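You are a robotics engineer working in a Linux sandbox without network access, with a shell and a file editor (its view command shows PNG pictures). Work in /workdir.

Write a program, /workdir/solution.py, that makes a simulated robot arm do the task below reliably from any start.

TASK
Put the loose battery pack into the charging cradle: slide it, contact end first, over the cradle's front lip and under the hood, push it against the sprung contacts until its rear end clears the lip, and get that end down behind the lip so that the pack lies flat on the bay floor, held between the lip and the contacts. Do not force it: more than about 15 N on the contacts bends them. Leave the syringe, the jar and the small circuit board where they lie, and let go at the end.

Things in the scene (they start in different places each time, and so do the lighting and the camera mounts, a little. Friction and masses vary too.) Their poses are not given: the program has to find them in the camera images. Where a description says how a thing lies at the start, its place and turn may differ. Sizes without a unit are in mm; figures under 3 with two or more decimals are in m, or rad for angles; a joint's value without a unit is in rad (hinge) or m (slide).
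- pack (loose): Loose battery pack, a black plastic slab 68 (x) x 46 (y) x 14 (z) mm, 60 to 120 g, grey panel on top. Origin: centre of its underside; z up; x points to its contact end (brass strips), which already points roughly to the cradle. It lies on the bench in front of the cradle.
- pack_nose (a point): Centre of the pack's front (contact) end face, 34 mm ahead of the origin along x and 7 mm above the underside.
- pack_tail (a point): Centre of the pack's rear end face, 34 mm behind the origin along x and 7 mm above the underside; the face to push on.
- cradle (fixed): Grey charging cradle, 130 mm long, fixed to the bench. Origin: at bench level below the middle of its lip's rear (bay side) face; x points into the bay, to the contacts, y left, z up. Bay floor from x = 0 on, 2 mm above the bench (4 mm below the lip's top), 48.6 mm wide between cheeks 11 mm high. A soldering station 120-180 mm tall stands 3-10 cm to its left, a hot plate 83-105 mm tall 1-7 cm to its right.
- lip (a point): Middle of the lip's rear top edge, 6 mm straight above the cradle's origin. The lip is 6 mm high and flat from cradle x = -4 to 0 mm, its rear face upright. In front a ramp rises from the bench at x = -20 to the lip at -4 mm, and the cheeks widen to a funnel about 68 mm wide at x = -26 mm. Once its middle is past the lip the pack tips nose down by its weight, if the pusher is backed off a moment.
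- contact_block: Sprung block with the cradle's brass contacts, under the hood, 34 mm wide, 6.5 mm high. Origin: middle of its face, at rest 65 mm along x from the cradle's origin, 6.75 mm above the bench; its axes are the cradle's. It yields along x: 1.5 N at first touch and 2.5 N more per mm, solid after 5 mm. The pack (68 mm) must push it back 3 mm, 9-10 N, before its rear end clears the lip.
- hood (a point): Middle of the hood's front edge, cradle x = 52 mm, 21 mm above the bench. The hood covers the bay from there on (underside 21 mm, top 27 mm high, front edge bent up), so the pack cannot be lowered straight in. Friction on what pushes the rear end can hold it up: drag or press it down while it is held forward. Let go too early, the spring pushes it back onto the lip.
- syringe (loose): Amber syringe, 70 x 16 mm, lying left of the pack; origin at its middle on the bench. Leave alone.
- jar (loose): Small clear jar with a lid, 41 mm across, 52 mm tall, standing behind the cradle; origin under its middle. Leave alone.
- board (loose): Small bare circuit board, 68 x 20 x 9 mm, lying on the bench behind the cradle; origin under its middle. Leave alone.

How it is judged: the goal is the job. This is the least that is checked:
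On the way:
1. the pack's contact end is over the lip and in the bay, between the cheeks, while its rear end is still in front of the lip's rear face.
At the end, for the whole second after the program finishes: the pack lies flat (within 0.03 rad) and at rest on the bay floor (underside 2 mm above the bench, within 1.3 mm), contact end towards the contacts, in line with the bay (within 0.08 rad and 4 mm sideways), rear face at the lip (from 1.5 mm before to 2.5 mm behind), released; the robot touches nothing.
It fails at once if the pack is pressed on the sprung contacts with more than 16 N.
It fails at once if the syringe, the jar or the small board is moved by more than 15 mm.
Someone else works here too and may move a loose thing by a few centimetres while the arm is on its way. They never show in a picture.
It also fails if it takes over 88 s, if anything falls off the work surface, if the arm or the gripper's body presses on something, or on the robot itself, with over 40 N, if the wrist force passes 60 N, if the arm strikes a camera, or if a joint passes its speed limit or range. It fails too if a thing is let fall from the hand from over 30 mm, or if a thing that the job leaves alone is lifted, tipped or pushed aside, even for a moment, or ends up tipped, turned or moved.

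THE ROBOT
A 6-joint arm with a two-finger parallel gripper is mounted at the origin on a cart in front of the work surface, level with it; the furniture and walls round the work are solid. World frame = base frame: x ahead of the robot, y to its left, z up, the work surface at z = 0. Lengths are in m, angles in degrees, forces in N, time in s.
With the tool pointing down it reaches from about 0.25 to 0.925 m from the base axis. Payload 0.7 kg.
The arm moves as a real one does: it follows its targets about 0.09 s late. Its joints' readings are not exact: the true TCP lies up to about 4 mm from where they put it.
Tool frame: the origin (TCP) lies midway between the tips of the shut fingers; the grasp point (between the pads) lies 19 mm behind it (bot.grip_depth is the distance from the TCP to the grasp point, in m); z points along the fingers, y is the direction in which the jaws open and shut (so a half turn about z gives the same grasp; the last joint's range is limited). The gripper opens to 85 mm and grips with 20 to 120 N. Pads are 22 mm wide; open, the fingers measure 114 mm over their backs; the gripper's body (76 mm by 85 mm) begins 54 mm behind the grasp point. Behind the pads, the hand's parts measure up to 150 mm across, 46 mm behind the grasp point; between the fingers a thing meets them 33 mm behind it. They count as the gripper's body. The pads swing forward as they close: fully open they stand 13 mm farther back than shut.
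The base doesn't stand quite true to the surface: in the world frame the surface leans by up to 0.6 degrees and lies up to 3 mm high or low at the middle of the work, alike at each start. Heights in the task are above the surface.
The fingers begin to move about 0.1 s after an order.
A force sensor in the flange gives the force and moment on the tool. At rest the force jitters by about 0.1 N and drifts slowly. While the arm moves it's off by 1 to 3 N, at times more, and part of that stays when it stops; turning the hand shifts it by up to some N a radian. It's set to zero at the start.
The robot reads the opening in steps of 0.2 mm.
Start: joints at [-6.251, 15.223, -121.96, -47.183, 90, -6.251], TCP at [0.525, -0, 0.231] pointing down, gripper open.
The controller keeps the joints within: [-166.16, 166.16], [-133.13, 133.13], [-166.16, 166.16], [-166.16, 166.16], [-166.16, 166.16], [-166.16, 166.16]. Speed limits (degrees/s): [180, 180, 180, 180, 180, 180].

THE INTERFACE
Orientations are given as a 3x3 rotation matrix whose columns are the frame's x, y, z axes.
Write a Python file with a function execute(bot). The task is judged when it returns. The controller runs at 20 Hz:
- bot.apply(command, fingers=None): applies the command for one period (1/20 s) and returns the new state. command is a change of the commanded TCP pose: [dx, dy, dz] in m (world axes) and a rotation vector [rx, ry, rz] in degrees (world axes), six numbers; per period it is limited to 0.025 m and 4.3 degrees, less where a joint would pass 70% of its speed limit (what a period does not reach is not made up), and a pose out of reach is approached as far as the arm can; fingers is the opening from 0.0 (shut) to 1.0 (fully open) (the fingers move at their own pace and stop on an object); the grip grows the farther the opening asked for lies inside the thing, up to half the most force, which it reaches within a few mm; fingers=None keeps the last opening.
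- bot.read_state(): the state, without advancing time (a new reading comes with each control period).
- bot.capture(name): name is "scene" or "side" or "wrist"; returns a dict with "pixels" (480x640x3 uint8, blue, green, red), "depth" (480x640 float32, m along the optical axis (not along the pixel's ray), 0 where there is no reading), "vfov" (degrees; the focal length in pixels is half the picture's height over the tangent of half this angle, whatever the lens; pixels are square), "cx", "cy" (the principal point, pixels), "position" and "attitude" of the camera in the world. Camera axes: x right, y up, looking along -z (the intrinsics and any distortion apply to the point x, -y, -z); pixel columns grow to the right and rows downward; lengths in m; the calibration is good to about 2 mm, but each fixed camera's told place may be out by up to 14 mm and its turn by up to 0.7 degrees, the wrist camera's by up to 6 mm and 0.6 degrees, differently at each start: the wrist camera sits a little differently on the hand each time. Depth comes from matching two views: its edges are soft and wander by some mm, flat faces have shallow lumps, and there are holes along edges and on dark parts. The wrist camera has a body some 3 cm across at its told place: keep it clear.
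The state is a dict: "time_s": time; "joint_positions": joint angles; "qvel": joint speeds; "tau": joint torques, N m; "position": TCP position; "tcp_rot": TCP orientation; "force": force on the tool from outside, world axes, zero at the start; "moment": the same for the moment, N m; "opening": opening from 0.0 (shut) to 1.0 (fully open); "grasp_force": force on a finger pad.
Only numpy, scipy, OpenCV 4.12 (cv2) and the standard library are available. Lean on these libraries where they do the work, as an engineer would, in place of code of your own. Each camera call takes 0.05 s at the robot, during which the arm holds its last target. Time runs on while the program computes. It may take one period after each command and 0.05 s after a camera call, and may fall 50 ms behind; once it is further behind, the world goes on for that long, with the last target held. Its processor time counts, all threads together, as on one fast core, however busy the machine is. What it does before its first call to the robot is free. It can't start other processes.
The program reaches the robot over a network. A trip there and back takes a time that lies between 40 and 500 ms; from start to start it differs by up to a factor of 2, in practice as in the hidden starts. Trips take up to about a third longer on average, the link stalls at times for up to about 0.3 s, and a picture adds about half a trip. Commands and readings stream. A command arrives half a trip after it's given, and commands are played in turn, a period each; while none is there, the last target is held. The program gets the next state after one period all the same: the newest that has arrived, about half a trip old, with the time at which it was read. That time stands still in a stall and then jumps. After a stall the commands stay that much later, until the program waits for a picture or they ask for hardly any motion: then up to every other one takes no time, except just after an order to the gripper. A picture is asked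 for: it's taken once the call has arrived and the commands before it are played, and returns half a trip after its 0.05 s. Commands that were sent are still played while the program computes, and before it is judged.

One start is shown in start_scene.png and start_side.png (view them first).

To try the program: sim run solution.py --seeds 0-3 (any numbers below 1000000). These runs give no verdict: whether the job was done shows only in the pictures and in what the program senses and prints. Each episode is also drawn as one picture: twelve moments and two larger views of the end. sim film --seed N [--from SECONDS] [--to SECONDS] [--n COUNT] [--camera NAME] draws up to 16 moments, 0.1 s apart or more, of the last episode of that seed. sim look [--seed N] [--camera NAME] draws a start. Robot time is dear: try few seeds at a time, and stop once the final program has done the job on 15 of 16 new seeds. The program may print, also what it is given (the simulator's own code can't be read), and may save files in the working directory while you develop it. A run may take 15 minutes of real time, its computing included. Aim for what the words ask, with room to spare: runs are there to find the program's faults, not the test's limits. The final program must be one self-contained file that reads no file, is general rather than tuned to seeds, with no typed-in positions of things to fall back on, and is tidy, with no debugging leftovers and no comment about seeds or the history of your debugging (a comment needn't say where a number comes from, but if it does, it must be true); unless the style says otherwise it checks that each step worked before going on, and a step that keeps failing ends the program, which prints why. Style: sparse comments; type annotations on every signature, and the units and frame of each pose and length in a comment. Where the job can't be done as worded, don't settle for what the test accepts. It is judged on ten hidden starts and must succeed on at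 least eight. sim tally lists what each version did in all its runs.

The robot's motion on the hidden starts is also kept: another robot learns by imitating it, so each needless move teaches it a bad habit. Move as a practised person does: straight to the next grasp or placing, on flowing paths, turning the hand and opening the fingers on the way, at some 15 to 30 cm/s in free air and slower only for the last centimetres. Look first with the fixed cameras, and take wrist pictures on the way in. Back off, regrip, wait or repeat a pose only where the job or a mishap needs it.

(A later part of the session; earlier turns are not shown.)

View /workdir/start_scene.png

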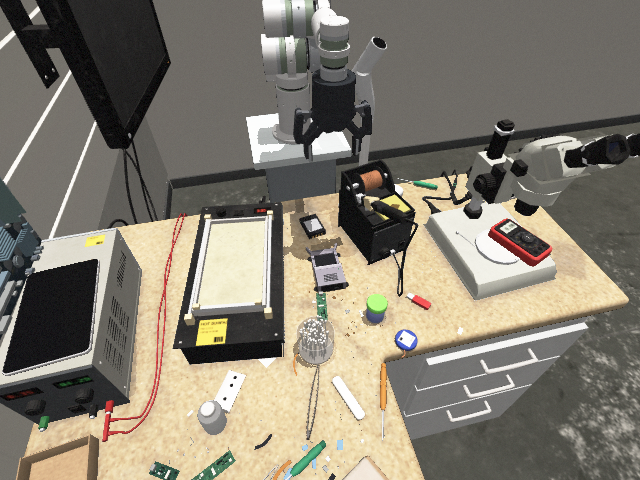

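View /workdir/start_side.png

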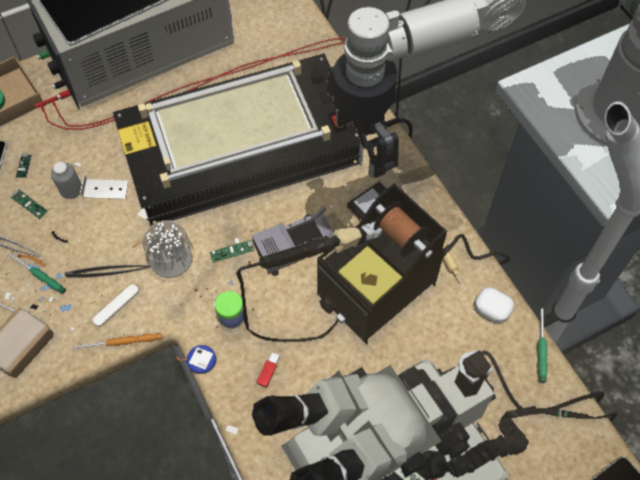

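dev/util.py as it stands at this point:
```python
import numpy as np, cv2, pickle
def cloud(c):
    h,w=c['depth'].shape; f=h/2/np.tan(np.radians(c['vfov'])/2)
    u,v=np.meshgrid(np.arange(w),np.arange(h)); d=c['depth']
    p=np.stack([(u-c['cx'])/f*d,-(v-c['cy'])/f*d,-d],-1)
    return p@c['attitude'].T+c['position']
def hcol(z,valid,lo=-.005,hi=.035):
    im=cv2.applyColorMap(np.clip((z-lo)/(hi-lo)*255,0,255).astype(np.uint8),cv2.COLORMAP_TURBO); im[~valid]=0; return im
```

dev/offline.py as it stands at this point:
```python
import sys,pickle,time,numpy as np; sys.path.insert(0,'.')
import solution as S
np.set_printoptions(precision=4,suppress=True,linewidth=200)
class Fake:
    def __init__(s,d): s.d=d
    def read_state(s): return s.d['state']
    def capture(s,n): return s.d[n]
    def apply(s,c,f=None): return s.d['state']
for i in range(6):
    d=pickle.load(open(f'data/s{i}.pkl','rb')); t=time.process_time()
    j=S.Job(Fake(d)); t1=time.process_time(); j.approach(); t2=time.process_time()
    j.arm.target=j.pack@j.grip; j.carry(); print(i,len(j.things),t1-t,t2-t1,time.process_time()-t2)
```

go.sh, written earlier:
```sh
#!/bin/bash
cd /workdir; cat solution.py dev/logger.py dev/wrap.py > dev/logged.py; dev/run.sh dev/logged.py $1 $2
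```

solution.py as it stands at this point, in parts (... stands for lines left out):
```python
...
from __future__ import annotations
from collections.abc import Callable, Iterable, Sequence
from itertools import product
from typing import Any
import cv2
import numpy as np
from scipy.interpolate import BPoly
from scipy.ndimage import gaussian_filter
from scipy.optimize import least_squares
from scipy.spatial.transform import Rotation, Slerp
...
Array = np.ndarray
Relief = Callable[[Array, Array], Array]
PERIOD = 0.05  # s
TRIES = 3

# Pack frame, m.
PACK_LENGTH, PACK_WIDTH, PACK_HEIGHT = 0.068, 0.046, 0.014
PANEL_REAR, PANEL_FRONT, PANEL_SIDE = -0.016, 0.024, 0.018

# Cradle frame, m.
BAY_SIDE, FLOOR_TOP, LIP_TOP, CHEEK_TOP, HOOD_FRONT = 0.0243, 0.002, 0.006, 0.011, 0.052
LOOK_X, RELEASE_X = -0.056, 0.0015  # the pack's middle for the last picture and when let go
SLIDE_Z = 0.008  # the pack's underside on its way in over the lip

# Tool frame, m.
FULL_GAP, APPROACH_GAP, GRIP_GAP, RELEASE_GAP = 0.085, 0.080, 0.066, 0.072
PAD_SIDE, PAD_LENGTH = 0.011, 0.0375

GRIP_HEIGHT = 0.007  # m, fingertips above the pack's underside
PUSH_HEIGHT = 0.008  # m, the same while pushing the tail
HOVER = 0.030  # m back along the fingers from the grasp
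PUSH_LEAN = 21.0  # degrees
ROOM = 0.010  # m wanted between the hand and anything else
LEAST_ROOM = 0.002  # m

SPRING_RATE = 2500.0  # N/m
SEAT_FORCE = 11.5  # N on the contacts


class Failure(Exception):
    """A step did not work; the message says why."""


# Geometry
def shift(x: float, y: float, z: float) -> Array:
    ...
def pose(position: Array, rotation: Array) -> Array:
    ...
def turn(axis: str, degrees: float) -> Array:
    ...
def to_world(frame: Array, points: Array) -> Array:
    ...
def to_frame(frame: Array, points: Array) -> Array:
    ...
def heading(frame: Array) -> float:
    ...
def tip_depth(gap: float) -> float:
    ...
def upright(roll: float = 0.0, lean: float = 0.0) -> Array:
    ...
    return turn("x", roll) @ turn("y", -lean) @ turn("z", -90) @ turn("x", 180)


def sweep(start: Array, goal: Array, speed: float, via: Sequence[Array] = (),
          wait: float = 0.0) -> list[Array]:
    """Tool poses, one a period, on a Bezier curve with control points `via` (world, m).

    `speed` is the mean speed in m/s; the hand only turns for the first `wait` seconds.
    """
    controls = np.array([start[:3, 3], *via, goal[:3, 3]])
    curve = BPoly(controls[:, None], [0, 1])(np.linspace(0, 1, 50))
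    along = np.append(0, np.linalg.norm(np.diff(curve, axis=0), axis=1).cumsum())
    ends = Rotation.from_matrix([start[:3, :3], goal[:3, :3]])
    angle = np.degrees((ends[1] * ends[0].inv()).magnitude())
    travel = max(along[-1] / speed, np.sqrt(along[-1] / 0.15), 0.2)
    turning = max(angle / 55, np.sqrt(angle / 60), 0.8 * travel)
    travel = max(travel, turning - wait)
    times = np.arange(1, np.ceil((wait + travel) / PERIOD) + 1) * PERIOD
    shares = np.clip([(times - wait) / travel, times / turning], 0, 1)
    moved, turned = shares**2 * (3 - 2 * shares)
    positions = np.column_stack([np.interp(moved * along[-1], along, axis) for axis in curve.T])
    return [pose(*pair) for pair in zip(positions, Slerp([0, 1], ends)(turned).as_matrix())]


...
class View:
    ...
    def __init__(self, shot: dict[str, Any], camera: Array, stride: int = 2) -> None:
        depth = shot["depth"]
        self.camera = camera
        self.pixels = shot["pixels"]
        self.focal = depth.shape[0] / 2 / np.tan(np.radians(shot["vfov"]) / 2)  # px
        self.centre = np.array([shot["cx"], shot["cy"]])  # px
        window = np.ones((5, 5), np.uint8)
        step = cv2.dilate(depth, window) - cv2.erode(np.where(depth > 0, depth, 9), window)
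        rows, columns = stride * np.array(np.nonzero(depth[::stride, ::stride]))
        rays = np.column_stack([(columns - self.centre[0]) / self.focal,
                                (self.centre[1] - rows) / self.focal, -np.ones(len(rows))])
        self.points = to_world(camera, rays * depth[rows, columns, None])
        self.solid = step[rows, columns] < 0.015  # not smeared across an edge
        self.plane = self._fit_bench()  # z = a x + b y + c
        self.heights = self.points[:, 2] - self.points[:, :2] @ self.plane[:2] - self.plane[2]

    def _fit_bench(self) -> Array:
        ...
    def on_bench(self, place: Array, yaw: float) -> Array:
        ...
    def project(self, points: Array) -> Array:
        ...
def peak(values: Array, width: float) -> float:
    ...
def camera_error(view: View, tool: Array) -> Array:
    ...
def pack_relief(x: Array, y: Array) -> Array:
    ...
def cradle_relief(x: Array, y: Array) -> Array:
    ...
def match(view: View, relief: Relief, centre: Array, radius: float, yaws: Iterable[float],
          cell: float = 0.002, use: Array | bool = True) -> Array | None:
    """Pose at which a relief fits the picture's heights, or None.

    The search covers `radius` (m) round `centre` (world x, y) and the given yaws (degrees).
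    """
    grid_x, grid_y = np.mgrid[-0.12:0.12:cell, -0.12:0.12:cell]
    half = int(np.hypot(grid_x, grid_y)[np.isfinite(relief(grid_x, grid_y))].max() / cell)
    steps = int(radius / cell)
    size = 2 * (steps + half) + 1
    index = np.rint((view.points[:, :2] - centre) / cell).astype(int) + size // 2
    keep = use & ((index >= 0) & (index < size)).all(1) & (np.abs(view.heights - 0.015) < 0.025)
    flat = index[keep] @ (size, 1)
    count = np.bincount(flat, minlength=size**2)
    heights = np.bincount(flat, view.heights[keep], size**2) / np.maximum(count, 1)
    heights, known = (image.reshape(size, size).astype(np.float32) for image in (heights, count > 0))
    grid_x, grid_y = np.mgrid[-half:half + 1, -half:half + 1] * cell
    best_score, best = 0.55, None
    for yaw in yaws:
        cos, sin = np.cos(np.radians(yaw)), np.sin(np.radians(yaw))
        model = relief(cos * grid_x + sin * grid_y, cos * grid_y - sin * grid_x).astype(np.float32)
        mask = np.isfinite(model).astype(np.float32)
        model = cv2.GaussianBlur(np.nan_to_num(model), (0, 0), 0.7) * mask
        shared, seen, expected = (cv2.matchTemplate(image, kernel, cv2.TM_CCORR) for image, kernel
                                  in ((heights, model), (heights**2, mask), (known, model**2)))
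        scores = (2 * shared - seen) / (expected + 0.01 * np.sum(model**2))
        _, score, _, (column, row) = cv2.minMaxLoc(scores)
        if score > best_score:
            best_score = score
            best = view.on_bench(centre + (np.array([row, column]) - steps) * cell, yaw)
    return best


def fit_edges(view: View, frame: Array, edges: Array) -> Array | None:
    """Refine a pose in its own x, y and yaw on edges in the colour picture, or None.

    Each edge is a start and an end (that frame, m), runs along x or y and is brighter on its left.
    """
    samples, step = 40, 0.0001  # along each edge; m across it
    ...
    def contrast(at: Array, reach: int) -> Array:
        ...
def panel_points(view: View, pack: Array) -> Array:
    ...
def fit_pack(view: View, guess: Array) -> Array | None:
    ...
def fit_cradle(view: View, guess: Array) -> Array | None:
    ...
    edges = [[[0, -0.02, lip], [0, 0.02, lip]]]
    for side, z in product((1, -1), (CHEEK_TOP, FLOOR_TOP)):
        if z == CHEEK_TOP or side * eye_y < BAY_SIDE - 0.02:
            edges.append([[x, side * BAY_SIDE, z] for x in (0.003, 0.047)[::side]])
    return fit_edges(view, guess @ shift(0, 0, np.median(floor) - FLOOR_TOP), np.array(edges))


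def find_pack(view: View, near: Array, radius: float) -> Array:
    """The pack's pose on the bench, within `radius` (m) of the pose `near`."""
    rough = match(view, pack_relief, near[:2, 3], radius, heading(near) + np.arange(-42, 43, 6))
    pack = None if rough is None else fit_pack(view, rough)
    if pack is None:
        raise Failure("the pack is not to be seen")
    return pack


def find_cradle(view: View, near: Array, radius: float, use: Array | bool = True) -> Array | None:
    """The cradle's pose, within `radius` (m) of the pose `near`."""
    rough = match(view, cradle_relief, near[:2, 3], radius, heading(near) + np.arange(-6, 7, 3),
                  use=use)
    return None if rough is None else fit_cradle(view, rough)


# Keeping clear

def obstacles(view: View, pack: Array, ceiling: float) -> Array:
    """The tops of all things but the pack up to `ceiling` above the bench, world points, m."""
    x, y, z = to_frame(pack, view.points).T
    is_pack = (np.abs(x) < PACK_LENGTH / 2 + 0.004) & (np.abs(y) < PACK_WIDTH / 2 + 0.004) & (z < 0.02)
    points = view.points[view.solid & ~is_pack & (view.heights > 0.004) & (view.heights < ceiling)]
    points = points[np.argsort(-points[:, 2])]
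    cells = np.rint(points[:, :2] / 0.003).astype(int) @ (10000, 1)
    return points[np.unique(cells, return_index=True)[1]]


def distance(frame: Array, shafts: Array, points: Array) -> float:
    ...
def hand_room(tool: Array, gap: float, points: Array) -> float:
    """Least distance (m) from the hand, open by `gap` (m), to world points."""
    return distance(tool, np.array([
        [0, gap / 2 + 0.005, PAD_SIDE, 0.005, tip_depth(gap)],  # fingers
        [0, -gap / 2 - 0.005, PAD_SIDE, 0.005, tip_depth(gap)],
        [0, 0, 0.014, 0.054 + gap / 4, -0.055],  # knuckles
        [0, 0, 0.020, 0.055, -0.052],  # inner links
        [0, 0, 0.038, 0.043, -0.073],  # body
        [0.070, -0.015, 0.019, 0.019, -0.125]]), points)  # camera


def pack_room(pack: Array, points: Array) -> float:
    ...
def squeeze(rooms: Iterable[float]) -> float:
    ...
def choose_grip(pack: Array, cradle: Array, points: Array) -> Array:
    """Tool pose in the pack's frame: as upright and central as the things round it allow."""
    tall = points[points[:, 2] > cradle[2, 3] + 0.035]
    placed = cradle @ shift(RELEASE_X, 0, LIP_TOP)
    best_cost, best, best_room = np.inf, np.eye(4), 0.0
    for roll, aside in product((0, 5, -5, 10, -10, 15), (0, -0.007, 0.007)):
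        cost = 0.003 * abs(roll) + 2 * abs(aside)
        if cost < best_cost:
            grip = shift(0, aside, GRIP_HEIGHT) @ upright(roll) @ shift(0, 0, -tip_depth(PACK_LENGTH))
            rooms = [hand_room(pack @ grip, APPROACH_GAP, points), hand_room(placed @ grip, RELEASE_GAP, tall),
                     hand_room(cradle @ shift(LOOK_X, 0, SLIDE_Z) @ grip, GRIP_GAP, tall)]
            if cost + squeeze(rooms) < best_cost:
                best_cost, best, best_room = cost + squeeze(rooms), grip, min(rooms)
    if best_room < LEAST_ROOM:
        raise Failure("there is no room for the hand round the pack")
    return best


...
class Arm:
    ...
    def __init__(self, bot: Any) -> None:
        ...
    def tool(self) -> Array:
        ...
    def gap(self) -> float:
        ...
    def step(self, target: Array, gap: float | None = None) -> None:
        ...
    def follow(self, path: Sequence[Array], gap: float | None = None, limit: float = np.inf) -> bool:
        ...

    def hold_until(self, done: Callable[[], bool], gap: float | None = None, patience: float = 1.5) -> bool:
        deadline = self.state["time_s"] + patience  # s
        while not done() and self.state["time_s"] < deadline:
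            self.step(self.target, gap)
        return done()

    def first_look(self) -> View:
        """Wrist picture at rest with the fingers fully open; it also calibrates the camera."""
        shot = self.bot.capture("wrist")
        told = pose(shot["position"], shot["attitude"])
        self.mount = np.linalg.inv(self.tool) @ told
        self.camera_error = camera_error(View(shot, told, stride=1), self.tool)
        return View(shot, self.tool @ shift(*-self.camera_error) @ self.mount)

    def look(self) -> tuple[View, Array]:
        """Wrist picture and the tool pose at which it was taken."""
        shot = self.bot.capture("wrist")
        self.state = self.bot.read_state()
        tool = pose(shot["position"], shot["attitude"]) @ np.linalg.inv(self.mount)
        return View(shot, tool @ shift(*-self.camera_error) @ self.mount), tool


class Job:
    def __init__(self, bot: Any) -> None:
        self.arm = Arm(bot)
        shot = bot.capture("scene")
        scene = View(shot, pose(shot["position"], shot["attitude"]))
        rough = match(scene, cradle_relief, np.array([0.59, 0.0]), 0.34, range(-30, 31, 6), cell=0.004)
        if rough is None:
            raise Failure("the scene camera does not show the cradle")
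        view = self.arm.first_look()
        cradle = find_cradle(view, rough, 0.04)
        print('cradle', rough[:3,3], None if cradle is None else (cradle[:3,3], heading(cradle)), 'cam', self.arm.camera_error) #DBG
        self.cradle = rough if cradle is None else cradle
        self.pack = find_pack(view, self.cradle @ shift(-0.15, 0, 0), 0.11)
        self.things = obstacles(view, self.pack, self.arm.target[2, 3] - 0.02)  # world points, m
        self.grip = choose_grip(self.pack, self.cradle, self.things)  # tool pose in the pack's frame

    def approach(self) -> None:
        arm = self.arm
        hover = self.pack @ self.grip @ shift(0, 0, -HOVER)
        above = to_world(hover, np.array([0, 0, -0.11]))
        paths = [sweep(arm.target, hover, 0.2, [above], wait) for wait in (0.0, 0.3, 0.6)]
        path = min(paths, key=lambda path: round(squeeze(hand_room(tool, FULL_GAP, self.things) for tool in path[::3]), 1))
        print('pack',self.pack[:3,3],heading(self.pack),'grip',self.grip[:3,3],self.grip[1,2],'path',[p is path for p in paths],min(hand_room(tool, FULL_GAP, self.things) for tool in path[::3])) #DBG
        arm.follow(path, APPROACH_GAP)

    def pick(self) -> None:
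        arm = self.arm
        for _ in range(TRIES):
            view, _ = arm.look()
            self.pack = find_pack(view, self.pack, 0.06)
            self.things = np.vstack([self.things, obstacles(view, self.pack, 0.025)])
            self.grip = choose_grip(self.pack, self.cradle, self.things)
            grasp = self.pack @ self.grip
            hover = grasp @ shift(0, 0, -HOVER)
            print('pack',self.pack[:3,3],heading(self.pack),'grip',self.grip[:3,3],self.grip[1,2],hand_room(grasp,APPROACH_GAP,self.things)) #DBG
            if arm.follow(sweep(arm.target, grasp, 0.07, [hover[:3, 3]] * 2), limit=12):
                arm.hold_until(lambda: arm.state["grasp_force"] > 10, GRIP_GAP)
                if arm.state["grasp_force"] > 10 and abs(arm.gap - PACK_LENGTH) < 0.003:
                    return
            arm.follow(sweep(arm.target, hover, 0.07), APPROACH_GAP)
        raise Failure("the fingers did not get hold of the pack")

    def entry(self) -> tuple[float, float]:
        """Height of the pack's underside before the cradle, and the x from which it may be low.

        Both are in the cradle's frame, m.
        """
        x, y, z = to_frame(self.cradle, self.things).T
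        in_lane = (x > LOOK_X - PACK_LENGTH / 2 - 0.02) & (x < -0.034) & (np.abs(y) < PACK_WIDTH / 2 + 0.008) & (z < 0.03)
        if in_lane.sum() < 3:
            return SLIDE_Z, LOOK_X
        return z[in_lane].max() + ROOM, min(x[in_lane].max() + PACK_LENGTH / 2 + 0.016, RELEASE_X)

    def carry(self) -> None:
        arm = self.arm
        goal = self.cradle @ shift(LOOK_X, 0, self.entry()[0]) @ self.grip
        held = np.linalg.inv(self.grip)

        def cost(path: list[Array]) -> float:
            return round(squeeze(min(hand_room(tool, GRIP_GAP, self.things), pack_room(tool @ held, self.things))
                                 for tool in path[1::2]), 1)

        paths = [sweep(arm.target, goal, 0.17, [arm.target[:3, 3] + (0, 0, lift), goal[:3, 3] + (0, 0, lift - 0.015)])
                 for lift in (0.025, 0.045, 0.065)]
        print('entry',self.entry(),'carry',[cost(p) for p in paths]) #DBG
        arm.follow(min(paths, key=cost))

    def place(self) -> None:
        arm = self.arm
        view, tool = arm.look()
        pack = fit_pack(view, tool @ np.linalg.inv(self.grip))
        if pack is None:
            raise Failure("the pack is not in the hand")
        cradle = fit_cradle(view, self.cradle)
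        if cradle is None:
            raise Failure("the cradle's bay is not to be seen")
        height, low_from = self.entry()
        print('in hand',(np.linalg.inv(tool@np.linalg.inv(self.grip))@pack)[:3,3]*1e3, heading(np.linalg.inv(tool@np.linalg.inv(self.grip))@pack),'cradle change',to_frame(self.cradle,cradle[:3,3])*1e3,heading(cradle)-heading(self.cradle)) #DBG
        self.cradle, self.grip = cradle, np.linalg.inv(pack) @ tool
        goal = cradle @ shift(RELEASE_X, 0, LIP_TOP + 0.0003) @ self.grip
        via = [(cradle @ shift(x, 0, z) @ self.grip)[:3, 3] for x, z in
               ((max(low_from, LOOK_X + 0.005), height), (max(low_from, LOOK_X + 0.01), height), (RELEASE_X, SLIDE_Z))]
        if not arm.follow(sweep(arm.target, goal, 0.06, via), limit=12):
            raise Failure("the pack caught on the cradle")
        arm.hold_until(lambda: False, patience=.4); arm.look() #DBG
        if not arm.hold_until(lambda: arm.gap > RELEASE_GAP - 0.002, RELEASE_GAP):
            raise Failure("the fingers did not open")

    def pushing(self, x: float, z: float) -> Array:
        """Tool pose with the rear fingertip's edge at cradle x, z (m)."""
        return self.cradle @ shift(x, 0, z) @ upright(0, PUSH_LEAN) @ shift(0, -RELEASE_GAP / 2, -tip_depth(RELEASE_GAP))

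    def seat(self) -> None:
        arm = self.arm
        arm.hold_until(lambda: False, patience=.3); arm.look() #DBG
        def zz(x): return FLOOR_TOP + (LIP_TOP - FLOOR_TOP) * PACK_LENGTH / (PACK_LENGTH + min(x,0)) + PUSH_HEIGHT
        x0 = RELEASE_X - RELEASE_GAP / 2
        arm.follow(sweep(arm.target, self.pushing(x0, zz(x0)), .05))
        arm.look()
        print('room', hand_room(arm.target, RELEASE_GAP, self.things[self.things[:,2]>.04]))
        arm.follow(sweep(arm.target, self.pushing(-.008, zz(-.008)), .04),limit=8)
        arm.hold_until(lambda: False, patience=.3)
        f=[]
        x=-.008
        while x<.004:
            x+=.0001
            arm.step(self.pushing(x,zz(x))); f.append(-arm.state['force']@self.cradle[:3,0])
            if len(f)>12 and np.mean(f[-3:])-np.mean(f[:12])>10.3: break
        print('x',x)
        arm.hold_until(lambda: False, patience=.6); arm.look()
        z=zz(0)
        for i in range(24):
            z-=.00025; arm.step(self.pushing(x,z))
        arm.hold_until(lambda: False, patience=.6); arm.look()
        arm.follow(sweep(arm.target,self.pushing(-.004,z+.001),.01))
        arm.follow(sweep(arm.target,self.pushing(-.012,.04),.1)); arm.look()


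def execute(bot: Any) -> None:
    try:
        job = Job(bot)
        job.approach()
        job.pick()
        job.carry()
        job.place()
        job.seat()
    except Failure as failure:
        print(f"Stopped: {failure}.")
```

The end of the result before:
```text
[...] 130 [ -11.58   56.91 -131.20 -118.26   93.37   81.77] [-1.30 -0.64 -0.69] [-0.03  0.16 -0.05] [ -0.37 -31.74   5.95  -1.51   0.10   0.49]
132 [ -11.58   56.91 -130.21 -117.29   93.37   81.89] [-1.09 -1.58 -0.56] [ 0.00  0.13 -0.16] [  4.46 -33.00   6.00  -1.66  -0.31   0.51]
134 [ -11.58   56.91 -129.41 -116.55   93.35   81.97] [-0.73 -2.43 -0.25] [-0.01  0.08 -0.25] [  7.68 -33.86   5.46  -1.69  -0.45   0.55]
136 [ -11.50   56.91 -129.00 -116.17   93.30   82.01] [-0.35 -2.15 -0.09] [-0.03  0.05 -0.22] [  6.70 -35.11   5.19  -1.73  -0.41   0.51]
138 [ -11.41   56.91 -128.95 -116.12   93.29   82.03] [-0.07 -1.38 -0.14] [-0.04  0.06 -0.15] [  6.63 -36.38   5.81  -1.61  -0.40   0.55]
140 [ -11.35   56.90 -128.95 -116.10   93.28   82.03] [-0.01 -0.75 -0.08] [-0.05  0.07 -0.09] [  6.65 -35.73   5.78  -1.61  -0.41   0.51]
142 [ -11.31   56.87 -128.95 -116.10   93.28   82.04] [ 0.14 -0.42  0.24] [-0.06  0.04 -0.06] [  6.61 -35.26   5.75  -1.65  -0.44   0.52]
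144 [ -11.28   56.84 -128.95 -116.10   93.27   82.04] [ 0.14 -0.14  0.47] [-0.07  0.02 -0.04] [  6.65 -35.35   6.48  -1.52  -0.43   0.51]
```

```bash
cd /workdir; cat > dev/rep.py <<'E'
import pickle,numpy as np,sys; sys.path.insert(0,'.'); import solution as S
np.set_printoptions(precision=2,suppress=True,linewidth=200)
def views(f):
    d=pickle.load(open(f,'rb'))
    c=d['shots'][1][2]; st=d['shots'][0][3]; tool=S.pose(st['position'],st['tcp_rot']); told=S.pose(c['position'],c['attitude']); mount=np.linalg.inv(tool)@told
    e=S.camera_error(S.View(c,told,1),tool); out=[None]
    for n,_,c,_ in d['shots'][1:]:
        tool=S.pose(c['position'],c['attitude'])@np.linalg.inv(mount); out.append((S.View(c,tool@S.shift(*-e)@mount),tool))
    return d,out
E
python3 - <<'E'
import sys; sys.path.insert(0,'dev')
from rep import *
import cv2; from util import hcol
d,V=views('data/a_1.pkl')
cr=S.find_cradle(V[1][0],S.shift(.555,-.04,0),.02); p1=S.find_pack(V[1][0],S.shift(.44,-.03,0),.03); p2=S.find_pack(V[2][0],p1,.03)
th=np.vstack([S.obstacles(V[1][0],p1,.21),S.obstacles(V[2][0],p2,.025)])
g=p2@S.shift(0,0,.007)@S.upright()@S.shift(0,0,.0075)
r=np.array([S.hand_room(g,.08,t[None]) for t in th]); o=np.argsort(r)[:12]; print(np.c_[th[o],r[o]]*1e3)
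im=np.zeros((900,900,3),np.uint8); col=hcol(th[:,2:3],np.ones((len(th),1),bool),0,.18)
for t,c in zip(th,col): cv2.circle(im,(int((.17-t[1])*2500),int((.70-t[0])*2500)),3,[int(v) for v in c[0]],-1)
cv2.imwrite('pics/a.png',im)
c2=S.fit_cradle(V[3][0],cr)
for i in range(4,10):
    v=V[i][0]; x,y,z=S.to_frame(c2,v.points).T
    out=[]
    for a in (4,14,24,34):
        k=(x>a/1e3)&(x<a/1e3+.01)&(abs(y)<.017)&(z<.026); out.append((np.median(z[k])*1e3,np.median(v.heights[k])*1e3))
    print(i,np.array(out).T.ravel())
E
```

View /workdir/pics/a.png

```text
[[406.12 -45.54   5.17   7.89]
 [391.56 -14.     5.83  11.27]
 [385.55 -15.04   5.76  14.69]
 [410.82  -4.12   6.22  18.39]
 [480.41  -3.     6.6   18.89]
 [510.84  -6.43   6.82  19.92]
 [393.27  -2.14   7.35  20.01]
 [415.21  -3.18   6.44  20.52]
 [475.19  -2.74   5.94  21.68]
 [487.57  30.33 104.08  23.58]
 [486.05  31.48 126.48  24.92]
 [424.    -3.71   5.93  25.12]]
4 [23.35 23.39 23.22 22.8  23.61 23.59 23.38 22.92]
5 [18.93 17.98 16.87 15.79 19.15 18.14 16.99 15.85]
6 [19.36 18.28 17.33 16.08 19.23 18.08 17.07 15.79]
7 [18.06 17.82 17.62 17.3  18.07 17.77 17.5  17.13]
8 [16.15 16.15 16.39 16.39 16.16 16.09 16.27 16.2 ]
9 [17.22 17.13 17.06 16.81 17.29 17.13 16.99 16.69]
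```

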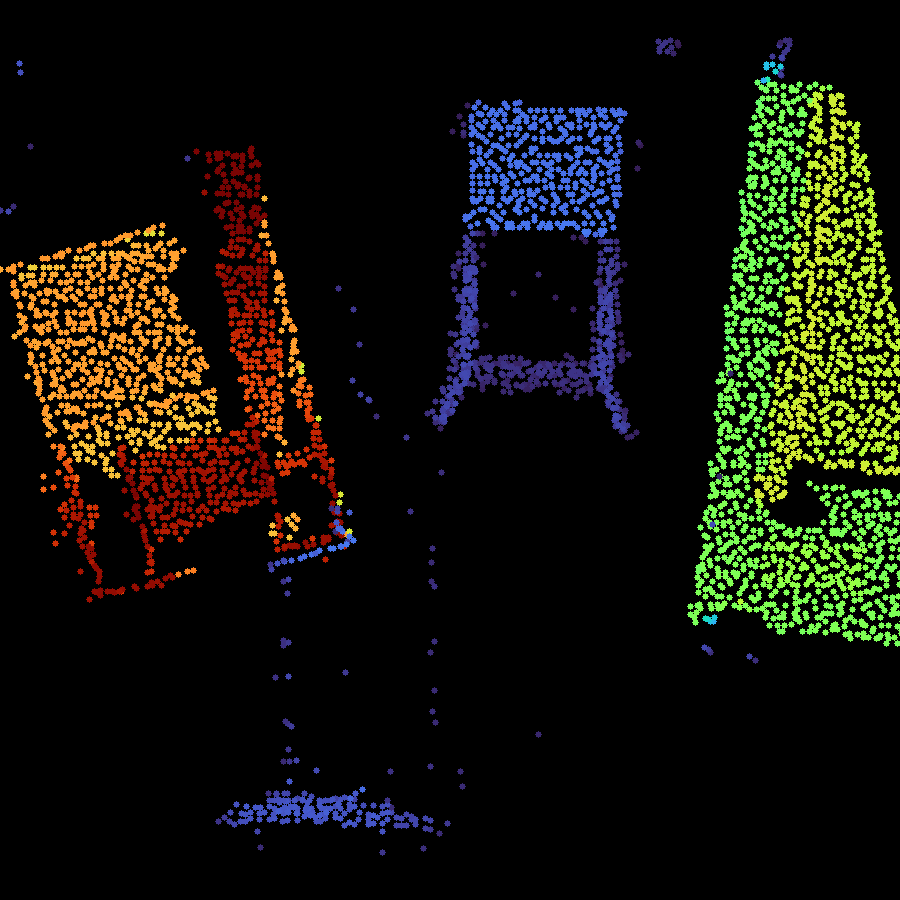

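```bash
cd /workdir; python3 - <<'E'
s=open('solution.py').read()
def rep(a,b):
    global s
    assert a in s,a
    s=s.replace(a,b)
rep('''        depth = shot["depth"]
''','''        depth = cv2.medianBlur(shot["depth"], 3)
''')
rep('''        window = np.ones((5, 5), np.uint8)
        step = cv2.dilate(depth, window) - cv2.erode(np.where(depth > 0, depth, 9), window)
''','''        nearest = cv2.erode(np.where(depth > 0, depth, 9), np.ones((5, 5), np.uint8))
''')
rep("step[rows, columns] < 0.015","(depth - nearest)[rows, columns] < 0.008")
rep("(view.heights > 0.004)","(view.heights > 0.006)")
rep("LOOK_X, RELEASE_X = -0.056, 0.0015","LOOK_X, RELEASE_X = -0.056, -0.0005")
rep("SLIDE_Z = 0.008 ","SLIDE_Z = 0.009 ")
rep("0.085, 0.080, 0.066, 0.072","0.085, 0.081, 0.066, 0.071")
rep("PUSH_LEAN = 21.0","PUSH_LEAN = 17.0")
rep('''SPRING_RATE = 2500.0  # N/m
SEAT_FORCE = 11.5  # N on the contacts
''','''SPRING_PRELOAD, SPRING_RATE = 1.5, 2500.0  # N, N/m
TOUCH_X = -0.003  # m, cradle x of the tail when the nose meets the contacts
''')
# sweep with explicit turning time
rep('''          wait: float = 0.0) -> list[Array]:''','''          wait: float = 0.0, turn_rate: float = 55.0) -> list[Array]:''')
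rep("`speed` is the mean speed in m/s; the hand only turns for the first `wait` seconds.","`speed` (m/s) and `turn_rate` (degrees/s) are means; for the first `wait` seconds it only turns.")
rep("max(angle / 55, np.sqrt(angle / 60), 0.8 * travel)","max(angle / turn_rate, np.sqrt(angle / 40), 0.8 * travel)")
rep("np.sqrt(along[-1] / 0.15)","np.sqrt(along[-1] / 0.09)")
rep("[0, gap / 2 + 0.005, PAD_SIDE, 0.005, tip_depth(gap)],  # fingers\n        [0, -gap / 2 - 0.005, PAD_SIDE, 0.005, tip_depth(gap)],",
    "[0, gap / 2 + 0.006, PAD_SIDE, 0.006, tip_depth(gap)],  # fingers\n        [0, -gap / 2 - 0.006, PAD_SIDE, 0.006, tip_depth(gap)],")
rep("cost = 0.003 * abs(roll) + 2 * abs(aside)","cost = 0.015 * abs(roll) + 8 * abs(aside)")
a=s.index("class Job:")
s=s[:a]+'''class Job:
    def __init__(self, bot: Any) -> None:
        self.arm = Arm(bot)
        shot = bot.capture("scene")
        scene = View(shot, pose(shot["position"], shot["attitude"]))
        rough = match(scene, cradle_relief, np.array([0.59, 0.0]), 0.34, range(-30, 31, 6), cell=0.004)
        if rough is None:
            raise Failure("the scene camera does not show the cradle")
        view = self.arm.first_look()
        self.cradle = find_cradle(view, rough, 0.04)
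        self.pack = find_pack(view, self.cradle @ shift(-0.15, 0, 0), 0.11)
        self.things = obstacles(view, self.pack, self.arm.target[2, 3] - 0.02)  # world points, m
        self.grip = choose_grip(self.pack, self.cradle, self.things)  # tool pose in the pack's frame
        self.touch_x = TOUCH_X - 0.0015  # m, raised to where the finger feels the contacts
        print('cradle', self.cradle[:3,3], heading(self.cradle), 'cam', self.arm.camera_error) #DBG

    def approach(self) -> None:
        arm = self.arm
        hover = self.pack @ self.grip @ shift(0, 0, -HOVER)
        above = to_world(hover, np.array([0, 0, -0.11]))
        paths = [sweep(arm.target, hover, 0.2, [above], wait) for wait in (0.0, 0.3, 0.6)]
        path = min(paths, key=lambda path: round(squeeze(hand_room(tool, FULL_GAP, self.things) for tool in path[::3]), 1) + len(path) / 100)
        print('pack',self.pack[:3,3],heading(self.pack),'grip',self.grip[:3,3],self.grip[1,2],'path',[p is path for p in paths],min(hand_room(tool, FULL_GAP, self.things) for tool in path[::3])) #DBG
        arm.follow(path, APPROACH_GAP)

    def pick(self) -> None:
        arm = self.arm
        for _ in range(TRIES):
            view, _ = arm.look()
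            self.pack = find_pack(view, self.pack, 0.06)
            self.cradle[2, 3] = view.on_bench(self.cradle[:2, 3], 0)[2, 3]
            self.things = np.vstack([self.things, obstacles(view, self.pack, 0.025)])
            self.grip = choose_grip(self.pack, self.cradle, self.things)
            grasp = self.pack @ self.grip
            hover = grasp @ shift(0, 0, -HOVER)
            print('pack',self.pack[:3,3],heading(self.pack),'grip',self.grip[:3,3],self.grip[1,2],hand_room(grasp,APPROACH_GAP,self.things)) #DBG
            if arm.follow(sweep(arm.target, grasp, 0.06, [hover[:3, 3]] * 2), limit=12):
                arm.hold_until(lambda: arm.state["grasp_force"] > 10, GRIP_GAP)
                if arm.state["grasp_force"] > 10 and abs(arm.gap - PACK_LENGTH) < 0.003:
                    return
            arm.follow(sweep(arm.target, hover, 0.07), APPROACH_GAP)
        raise Failure("the fingers did not get hold of the pack")

    def entry(self) -> tuple[float, float]:
        """Height of the pack's underside before the cradle, and the x from which it may be low.

        Both are in the cradle's frame, m.
        """
        x, y, z = to_frame(self.cradle, self.things).T
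        in_lane = (x > LOOK_X - PACK_LENGTH / 2 - 0.02) & (x < -0.034) & (np.abs(y) < PACK_WIDTH / 2 + 0.008) & (z < 0.03)
        if in_lane.sum() < 3:
            return SLIDE_Z, LOOK_X
        return z[in_lane].max() + ROOM, min(x[in_lane].max() + PACK_LENGTH / 2 + 0.016, RELEASE_X)

    def holding(self, x: float, z: float) -> Array:
        """Tool pose with the middle of the held pack's underside at cradle x, z (m)."""
        return self.cradle @ shift(x, 0, z) @ self.grip

    def carry(self) -> None:
        arm = self.arm
        height = self.entry()[0]
        goal = self.holding(LOOK_X, height)
        run_in = min(0.03, np.linalg.norm(goal[:2, 3] - arm.target[:2, 3]) / 3)
        held = np.linalg.inv(self.grip)

        def cost(path: list[Array]) -> float:
            return round(squeeze(min(hand_room(tool, GRIP_GAP, self.things), pack_room(tool @ held, self.things))
                                 for tool in path[1::2]), 1)

        paths = [sweep(arm.target, goal, 0.16, [arm.target[:3, 3] + (0, 0, lift),
                                                self.holding(LOOK_X - run_in, height + lift - 0.018)[:3, 3]])
                 for lift in (0.025, 0.045, 0.065)]
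        print('entry',self.entry(),'carry',[cost(p) for p in paths]) #DBG
        arm.follow(min(paths, key=cost))

    def line_up(self) -> None:
        """Measure the held pack and the bay in one picture."""
        view, tool = self.arm.look()
        pack = fit_pack(view, tool @ np.linalg.inv(self.grip))
        if pack is None:
            raise Failure("the pack is not in the hand")
        cradle = fit_cradle(view, self.cradle)
        if cradle is None:
            raise Failure("the cradle's bay is not to be seen")
        print('in hand',(np.linalg.inv(tool@np.linalg.inv(self.grip))@pack)[:3,3]*1e3, heading(np.linalg.inv(tool@np.linalg.inv(self.grip))@pack),'cradle change',to_frame(self.cradle,cradle[:3,3])*1e3,heading(cradle)-heading(self.cradle)) #DBG
        self.cradle, self.grip = cradle, np.linalg.inv(pack) @ tool

    def slide_in(self) -> bool:
        """Bring the pack's nose over the lip until its middle is above it."""
        arm = self.arm
        height, low_from = self.entry()
        if low_from > LOOK_X:
            over_bay = self.holding(low_from, CHEEK_TOP + 0.003)
            arm.follow(sweep(arm.target, over_bay, 0.08, [self.holding(low_from, height)[:3, 3]] * 2))
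            arm.settle(over_bay, self.cradle, (0.0015, 0.0006, 0.002))
        goal = self.holding(RELEASE_X, LIP_TOP + 0.0005)
        return (arm.follow(sweep(arm.target, goal, 0.05), limit=14)
                and arm.settle(goal, self.cradle, (0.0012, 0.003, 0.002)))

    def place(self) -> None:
        arm = self.arm
        for _ in range(TRIES):
            self.line_up()
            if self.slide_in():
                print('placed',to_frame(self.cradle,(arm.tool@np.linalg.inv(self.grip))[:3,3])*1e3) #DBG
                if not arm.hold_until(lambda: arm.gap > RELEASE_GAP - 0.002, RELEASE_GAP):
                    raise Failure("the fingers did not open")
                return
            arm.follow(sweep(arm.target, self.holding(LOOK_X, self.entry()[0]), 0.06,
                             [arm.target[:3, 3] + (0, 0, self.entry()[0])]))
        raise Failure("the pack keeps catching on the cradle")

    def pushing(self, x: float, z: float) -> Array:
        """Pose of the rear fingertip's edge at cradle x, z (m), the hand leaning back."""
        return self.cradle @ shift(x, 0, z) @ upright(0, PUSH_LEAN)

    def seat(self) -> None:
        arm = self.arm
        tip = shift(0, RELEASE_GAP / 2, tip_depth(RELEASE_GAP))
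        back = np.linalg.inv(tip)

        def move(goal: Array, speed: float, limit: float = np.inf, **options: Any) -> bool:
            return arm.follow([p @ back for p in sweep(arm.target @ tip, goal, speed, **options)], limit=limit)

        x, z = TOUCH_X - 0.002, LIP_TOP + PUSH_HEIGHT
        if not move(self.pushing(x, z), 0.035, limit=10, wait=0.6, turn_rate=18):
            raise Failure("the pack jammed on its way to the contacts")
        print('room', hand_room(arm.target, RELEASE_GAP, self.things[self.things[:,2]>.04])) #DBG
        up = self.cradle[:3, 2]
        free = arm.state["force"] @ up
        deadline = arm.state["time_s"] + 8
        top = None
        while arm.state["time_s"] < deadline:
            at_x, _, at_z = to_frame(self.cradle, (arm.tool @ tip)[:3, 3])
            push, down = 2 * arm.state["grasp_force"], arm.state["force"] @ up - free
            if top is None:
                if push < 7:
                    self.touch_x = np.clip(at_x - max(push - SPRING_PRELOAD, 0) / SPRING_RATE, self.touch_x, TOUCH_X + 0.002)
                if at_x - self.touch_x > 0.0032:
                    top = at_z
            drop = 0.0 if top is None else top - at_z
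            wanted = 0.0040 if drop < 0.0012 else 0.0028
            print('  %.2f cmd %.2f %.2f at %.2f %.2f c %.2f drop %.2f push %.2f down %.2f'%(arm.state['time_s'],x*1e3,z*1e3,at_x*1e3,at_z*1e3,(at_x-self.touch_x)*1e3,drop*1e3,push,down)) #DBG
            if drop > 0.0033 and down > 3 or at_z < LIP_TOP + 0.0015:
                break
            x += np.clip((wanted - (at_x - self.touch_x)) / 0.45, -0.008, 0.008) * PERIOD
            if top is not None and down < 5:
                z -= 0.007 * PERIOD
            arm.step(self.pushing(x, z) @ back)
        while 2 * arm.state["grasp_force"] > 1 and x > -0.012:
            x -= 0.018 * PERIOD
            arm.step(self.pushing(x, z) @ back)
        move(self.pushing(x - 0.008, 0.05), 0.12)
        view, _ = arm.look()
        px, py, pz = to_frame(self.cradle, view.points).T
        print('heights',[round(float(np.median(view.heights[(px>a)&(px<a+.012)&(abs(py)<.017)&(pz<.026)]))*1e3,2) for a in (.004,.016,.028)], 'touch',self.touch_x) #DBG


def execute(bot: Any) -> None:
    try:
        job = Job(bot)
        job.approach()
        job.pick()
        job.carry()
        job.place()
        job.seat()
    except Failure as failure:
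        print(f"Stopped: {failure}.")
'''
rep('''    def first_look(self)''','''    def settle(self, goal: Array, frame: Array, tolerance: Sequence[float]) -> bool:
        """Wait until the tool is at `goal` within `tolerance` (m along the frame's axes).

        The arm gives way when it touches something, so what error remains is steered out.
        """
        deadline = self.state["time_s"] + 2.0  # s
        while self.state["time_s"] < deadline:
            error = goal[:3, 3] - self.state["position"]
            if np.all(np.abs(error @ frame[:3, :3]) < tolerance):
                return True
            steer = 0.06 * error * (np.abs(self.state["qvel"]).max() < 1.0)
            self.step(shift(*steer) @ self.target)
        return False

    def first_look(self)''')
rep('''radius: float, use: Array | bool = True) -> Array | None:
    """The cradle's pose, within `radius` (m) of the pose `near`."""
    rough = match(view, cradle_relief, near[:2, 3], radius, heading(near) + np.arange(-6, 7, 3),
                  use=use)
    return None if rough is None else fit_cradle(view, rough)
''','''radius: float) -> Array:
    """The cradle's pose, within `radius` (m) of the pose `near`."""
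    rough = match(view, cradle_relief, near[:2, 3], radius, heading(near) + np.arange(-6, 7, 3))
    if rough is None:
        raise Failure("the cradle is not to be seen")
    cradle = fit_cradle(view, rough)
    return rough if cradle is None else cradle
''')
rep(", use: Array | bool = True) -> Array | None:",") -> Array | None:")
rep("keep = use & ","keep = ")
open('solution.py','w').write(s)
E
python3 dev/offline.py && dev/go.sh 1,3 b
```

```text
cradle [ 0.5432 -0.0391 -0.0001] -5.018857228475065 cam [-0.0039  0.003  -0.0026]
pack [ 0.4234 -0.0367  0.0009] 8.773615454875472 grip [-0.     -0.     -0.0005] -2.719262146893782e-32 path [True, False, False] 0.00934314914047718
entry (0.009, -0.056) carry [0.0, 0.0, 0.0]
0 4357 0.4404849799999999 0.06636467499999998 0.096853568
cradle [ 0.5549 -0.0441 -0.0007] -2.8164629104759267 cam [-0.0029 -0.0029 -0.0019]
pack [ 0.4458 -0.0313  0.0004] 0.8776822778257767 grip [-0.     -0.0007 -0.0005] -0.08715574274765818 path [False, False, True] 0.008922838605940342
entry (0.009, -0.056) carry [0.0, 0.0, 0.0]
1 4500 0.36764463000000003 0.07985851199999994 0.09910272599999992
cradle [ 0.5934 -0.0565  0.0007] -4.286408683788496 cam [-0.0053  0.0017 -0.0015]
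pack [ 0.4204 -0.0135  0.0015] 7.797355185064175 grip [-0.     -0.     -0.0005] -2.719262146893782e-32 path [False, True, False] 0.01065633911639452
entry (np.float64(0.026125718994062047), np.float64(-0.011718321700430002)) carry [0.0, 0.0, 0.0]
2 4347 0.32724418600000016 0.07792701099999988 0.13575537999999998
cradle [ 0.562  -0.0346 -0.0002] 2.4232483648921135 cam [-0.0004  0.0013 -0.0035]
pack [ 0.4354 -0.0508  0.0007] -10.662873713564215 grip [-0.      0.007  -0.0005] -2.719262146893782e-32 path [True, False, False] 0.01243234146386385
entry (0.009, -0.056) carry [0.0, 0.0, 0.0]
3 4262 0.33257895800000004 0.07828386100000007 0.1162791030000001
cradle [ 0.5627 -0.0344 -0.0004] 7.183201740935685 cam [0.0005 0.001  0.0035]
pack [ 0.4552 -0.0241  0.0007] -5.628896451382295 grip [-0.     -0.0007 -0.0005] -0.08715574274765818 path [False, False, True] 0.006295453757047653
entry (0.009, -0.056) carry [0.2, 0.2, 0.2]
4 4479 0.39023103800000003 0.07965706200000033 0.07672729
cradle [ 0.577  -0.0334 -0.0001] -2.5501260971782616 cam [0.0031 0.0025 0.0012]
pack [ 0.4462 -0.0514  0.0006] 7.294339761966179 grip [-0.     -0.     -0.0005] -2.719262146893782e-32 path [True, False, False] 0.015262307599186897
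entry (0.009, -0.056) carry [0.7, 0.8, 0.8]
5 4243 0.3775327949999996 0.06453770400000014 0.09692608699999994
seed 1: ran (13.77 s, 0.15 s of it while the program computed)
  peaks (forces smoothed over 0.04 s; joint_speed as a share of its limit): {'wrist_N': 18.2, 'joint_speed': 0.45}
  printed:
    cradle [ 0.555  -0.0441 -0.0009] -2.773438633943077 cam [-0.003  -0.003  -0.0021]
    pack [ 0.4458 -0.0314  0.0002] 0.9671047314791728 grip [-0.      0.0063 -0.0005] -0.08715574274765818 path [False, False, True] 0.003244023770093918
    pack [ 0.4471 -0.0313  0.0014] 0.9001745036025516 grip [-0.     -0.0007 -0.0005] -0.08715574274765818 0.004337050020694733
    entry (0.009, -0.056) carry [0.8, 0.7, 0.6]
    in hand [ 0.1085 -0.1752  0.2438] 0.13864561047980967 cradle change [0.8209 0.0118 0.0298] 0.010518230445964782
    placed [-1.1136 -0.0102  7.07  ]
    room 0.03399675339460373
      8.33 cmd -5.00 14.00 at -9.45 13.41 c -4.95 drop 0.00 push 0.30 down 0.00
      8.39 cmd -4.60 14.00 at -7.55 13.29 c -3.05 drop 0.00 push 0.29 down 0.10
      8.44 cmd -4.20 14.00 at -6.34 13.23 c -1.84 drop 0.00 push 0.29 down -0.80
      8.49 cmd -3.80 14.00 at -5.59 13.20 c -1.09 drop 0.00 push 0.29 down -0.15
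      8.54 cmd -3.40 14.00 at -5.24 13.15 c -0.74 drop 0.00 push 0.36 down -0.10
      8.58 cmd -3.00 14.00 at -5.02 13.10 c -0.52 drop 0.00 push 0.40 down 0.06
      8.64 cmd -2.60 14.00 at -4.62 13.05 c -0.12 drop 0.00 push 0.39 down 0.35
      8.69 cmd -2.20 14.00 at -4.24 13.03 c 0.00 drop 0.00 push 0.37 down -0.22
      8.74 cmd -1.80 14.00 at -3.77 13.20 c 0.00 drop 0.00 push 0.24 down -0.50
      8.78 cmd -1.40 14.00 at -3.41 13.39 c 0.00 drop 0.00 push 0.23 down -0.69
      8.85 cmd -1.00 14.00 at -2.81 13.66 c 0.13 drop 0.00 push 1.82 down -0.24
      8.89 cmd -0.60 14.00 at -2.65 13.67 c 0.26 drop 0.00 push 2.15 down -0.26
      8.94 cmd -0.20 14.00 at -2.33 13.73 c 0.52 drop 0.00 push 2.80 down -0.55
      8.98 cmd 0.19 14.00 at -2.03 13.77 c 0.77 drop 0.00 push 3.42 down -0.70
      9.05 cmd 0.55 14.00 at -1.58 13.80 c 1.17 drop 0.00 push 4.42 down -0.70
      9.09 cmd 0.86 14.00 at -1.29 13.81 c 1.42 drop 0.00 push 5.05 down -0.70
      9.13 cmd 1.15 14.00 at -1.00 13.81 c 1.68 drop 0.00 push 5.69 down -0.13
      9.18 cmd 1.41 14.00 at -0.72 13.76 c 1.94 drop 0.00 push 6.34 down 0.09
      9.23 cmd 1.63 14.00 at -0.51 13.67 c 2.13 drop 0.00 push 6.82 down 0.24
      9.29 cmd 1.84 14.00 at -0.30 13.58 c 2.34 drop 0.00 push 7.33 down -0.08
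      9.34 cmd 2.03 14.00 at -0.13 13.51 c 2.51 drop 0.00 push 7.73 down 0.04
      9.39 cmd 2.19 14.00 at 0.01 13.44 c 2.65 drop 0.00 push 8.11 down -0.23
      9.43 cmd 2.34 14.00 at 0.11 13.39 c 2.76 drop 0.00 push 8.45 down 0.08
      9.48 cmd 2.48 14.00 at 0.25 13.36 c 2.89 drop 0.00 push 8.90 down 0.58
      9.53 cmd 2.60 14.00 at 0.37 13.33 c 3.01 drop 0.00 push 9.30 down 0.88
      9.59 cmd 2.71 14.00 at 0.49 13.31 c 3.14 drop 0.00 push 9.70 down 1.50
      9.64 cmd 2.81 14.00 at 0.58 13.28 c 3.23 drop 0.00 push 9.97 down 1.60
      9.68 cmd 2.90 13.65 at 0.64 13.26 c 3.28 drop 0.02 push 10.12 down 1.64
      9.74 cmd 2.97 13.30 at 0.73 13.20 c 3.37 drop 0.08 push 9.49 down 1.36
      9.78 cmd 3.04 12.95 at 0.76 13.16 c 3.41 drop 0.12 push 9.83 down 1.02
      9.85 cmd 3.11 12.60 at 0.83 13.11 c 3.48 drop 0.16 push 10.37 down 0.64
      9.89 cmd 3.17 12.25 at 0.92 13.14 c 3.56 drop 0.14 push 10.56 down 0.24
      9.94 cmd 3.22 11.90 at 1.04 13.19 c 3.69 drop 0.09 push 10.89 down -0.01
      9.99 cmd 3.25 11.55 at 1.17 13.23 c 3.81 drop 0.05 push 11.22 down -0.40
      10.04 cmd 3.27 11.20 at 1.29 13.27 c 3.93 drop 0.01 push 11.54 down 0.12
      10.09 cmd 3.28 10.85 at 1.40 13.31 c 4.05 drop -0.03 push 11.83 down 0.07
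      10.12 cmd 3.28 10.50 at 1.47 13.34 c 4.12 drop -0.06 push 12.01 down 0.58
      10.18 cmd 3.26 10.15 at 1.58 13.37 c 4.22 drop -0.09 push 12.30 down 0.50
      10.24 cmd 3.24 9.80 at 1.67 13.35 c 4.31 drop -0.07 push 12.47 down 0.96
      10.29 cmd 3.20 9.45 at 1.70 13.10 c 4.34 drop 0.18 push 12.17 down 0.92
      10.34 cmd 3.17 9.10 at 1.67 12.71 c 4.32 drop 0.57 push 12.00 down 0.94
      10.39 cmd 3.13 8.75 at 1.62 12.29 c 4.26 drop 0.98 push 12.02 down 0.76
      10.43 cmd 3.10 8.40 at 1.61 12.06 c 4.25 drop 1.21 push 12.04 down 1.29
      10.48 cmd 2.94 8.05 at 1.57 11.65 c 4.21 drop 1.63 push 12.00 down 1.52
      10.55 cmd 2.78 7.70 at 1.51 11.17 c 4.15 drop 2.11 push 11.99 down 0.63
      10.59 cmd 2.63 7.35 at 1.47 10.86 c 4.12 drop 2.41 push 12.04 down 0.48
      10.65 cmd 2.49 7.00 at 1.41 10.45 c 4.05 drop 2.82 push 11.81 down 0.54
      10.68 cmd 2.35 6.65 at 1.38 10.25 c 4.03 drop 3.03 push 11.81 down 0.57
      10.72 cmd 2.21 6.30 at 1.35 9.99 c 4.00 drop 3.29 push 11.82 down 0.22
      10.78 cmd 2.08 5.95 at 1.31 9.63 c 3.95 drop 3.65 push 11.84 down 0.58
      10.84 cmd 1.95 5.60 at 1.31 9.33 c 3.95 drop 3.94 push 12.91 down 3.22
    heights [16.56, 16.53, 16.46] touch -0.0026425469757961886
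seed 3: ran (13.4 s, 0.14 s of it while the program computed)
  peaks (forces smoothed over 0.04 s; joint_speed as a share of its limit): {'wrist_N': 18.35, 'joint_speed': 0.41}; upsets: ['pack was moved 25 mm at 1.3 s']
  printed:
    cradle [ 0.5619 -0.0347 -0.0003] 2.6440671474412185 cam [-0.0003  0.0013 -0.0036]
    pack [ 0.4354 -0.0508  0.0006] -10.690349214421243 grip [-0.      0.007  -0.0005] -2.719262146893782e-32 path [True, False, False] 0.01193917915225029
    pack [ 0.4239 -0.03    0.0019] -10.718279839243136 grip [-0.     -0.     -0.0005] -2.719262146893782e-32 0.013238387182354927
    entry (np.float64(0.018807688558453224), np.float64(-0.00941703022593772)) carry [0.8, 0.7, 0.7]
    in hand [ 0.1424  0.2831 -0.188 ] 0.06402535250445884 cradle change [ 0.7968 -0.7328 -0.5632] -0.23781252328570268
    placed [-0.57   -0.2275  8.2833]
    room 0.03614049404859543
      8.61 cmd -5.00 14.00 at -10.37 14.59 c -5.87 drop 0.00 push 0.24 down 0.00
      8.66 cmd -4.60 14.00 at -8.47 14.57 c -3.97 drop 0.00 push 0.24 down 0.60
      8.71 cmd -4.20 14.00 at -6.93 14.56 c -2.43 drop 0.00 push 0.24 down 0.42
      8.76 cmd -3.80 14.00 at -5.79 14.56 c -1.29 drop 0.00 push 0.24 down 0.32
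      8.81 cmd -3.40 14.00 at -5.11 14.56 c -0.61 drop 0.00 push 0.24 down 0.50
      8.86 cmd -3.00 14.00 at -4.80 14.52 c -0.30 drop 0.00 push 0.32 down 0.17
      8.91 cmd -2.60 14.00 at -4.53 14.47 c -0.03 drop 0.00 push 0.33 down 0.38
      8.96 cmd -2.20 14.00 at -4.19 14.45 c 0.00 drop 0.00 push 0.31 down 0.40
      9.01 cmd -1.80 14.00 at -3.77 14.45 c 0.00 drop 0.00 push 0.19 down 0.17
      9.06 cmd -1.40 14.00 at -3.30 14.46 c 0.00 drop 0.00 push 0.14 down 0.16
      9.10 cmd -1.00 14.00 at -3.02 14.41 c 0.07 drop 0.00 push 1.67 down 0.55
      9.15 cmd -0.60 14.00 at -2.81 14.31 c 0.28 drop 0.00 push 2.45 down 1.63
      9.19 cmd -0.20 14.00 at -2.55 14.28 c 0.54 drop 0.00 push 3.15 down 1.99
      9.26 cmd 0.18 14.00 at -2.12 14.23 c 0.97 drop 0.00 push 4.35 down 2.91
      9.29 cmd 0.52 14.00 at -1.89 14.21 c 1.19 drop 0.00 push 4.95 down 3.05
      9.36 cmd 0.83 14.00 at -1.45 14.16 c 1.64 drop 0.00 push 6.16 down 3.48
      9.41 cmd 1.10 14.00 at -1.16 14.12 c 1.92 drop 0.00 push 7.01 down 3.66
      9.45 cmd 1.33 14.00 at -0.93 14.09 c 2.15 drop 0.00 push 7.69 down 4.84
      9.48 cmd 1.53 14.00 at -0.76 14.07 c 2.33 drop 0.00 push 8.20 down 5.44
      9.54 cmd 1.72 14.00 at -0.47 14.03 c 2.62 drop 0.00 push 9.04 down 5.97
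      9.61 cmd 1.87 14.00 at -0.18 13.99 c 2.90 drop 0.00 push 9.82 down 6.56
      9.64 cmd 1.99 14.00 at -0.06 13.97 c 3.02 drop 0.00 push 10.14 down 6.56
      9.71 cmd 2.10 14.00 at 0.15 13.94 c 3.23 drop 0.00 push 10.66 down 7.22
      9.76 cmd 2.19 14.00 at 0.30 13.91 c 3.39 drop 0.03 push 10.13 down 6.77
      9.81 cmd 2.26 14.00 at 0.46 13.86 c 3.55 drop 0.08 push 9.34 down 4.69
      9.84 cmd 2.31 13.65 at 0.54 13.80 c 3.62 drop 0.13 push 9.03 down 3.82
      9.90 cmd 2.35 13.30 at 0.61 13.71 c 3.69 drop 0.22 push 9.05 down 3.55
      9.95 cmd 2.38 12.95 at 0.62 13.60 c 3.71 drop 0.33 push 7.56 down 1.38
      10.01 cmd 2.41 12.60 at 0.69 13.56 c 3.77 drop 0.38 push 8.25 down 1.61
      10.06 cmd 2.44 12.25 at 0.73 13.56 c 3.81 drop 0.37 push 8.68 down 1.66
      10.10 cmd 2.46 11.90 at 0.76 13.55 c 3.85 drop 0.38 push 9.08 down 1.87
      10.16 cmd 2.48 11.55 at 0.73 13.21 c 3.82 drop 0.73 push 8.94 down 1.78
      10.21 cmd 2.50 11.20 at 0.69 12.78 c 3.78 drop 1.16 push 8.84 down 1.60
      10.23 cmd 2.52 10.85 at 0.67 12.54 c 3.75 drop 1.39 push 8.78 down 1.46
      10.28 cmd 2.42 10.50 at 0.60 12.07 c 3.69 drop 1.86 push 8.66 down 1.80
      10.36 cmd 2.32 10.15 at 0.52 11.38 c 3.61 drop 2.56 push 8.46 down 1.30
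      10.41 cmd 2.23 9.80 at 0.47 10.93 c 3.56 drop 3.01 push 8.34 down 0.71
      10.46 cmd 2.14 9.45 at 0.42 10.48 c 3.51 drop 3.45 push 8.23 down 1.76
      10.50 cmd 2.06 9.10 at 0.41 10.17 c 3.49 drop 3.76 push 9.00 down 4.08
    heights [16.09, 16.08, 16.24] touch -0.0030867547155645453
seed 1 drawn, picture: /workdir/pics/film_12_1.png
seed 3 drawn, picture: /workdir/pics/film_12_3.png
2 run
```

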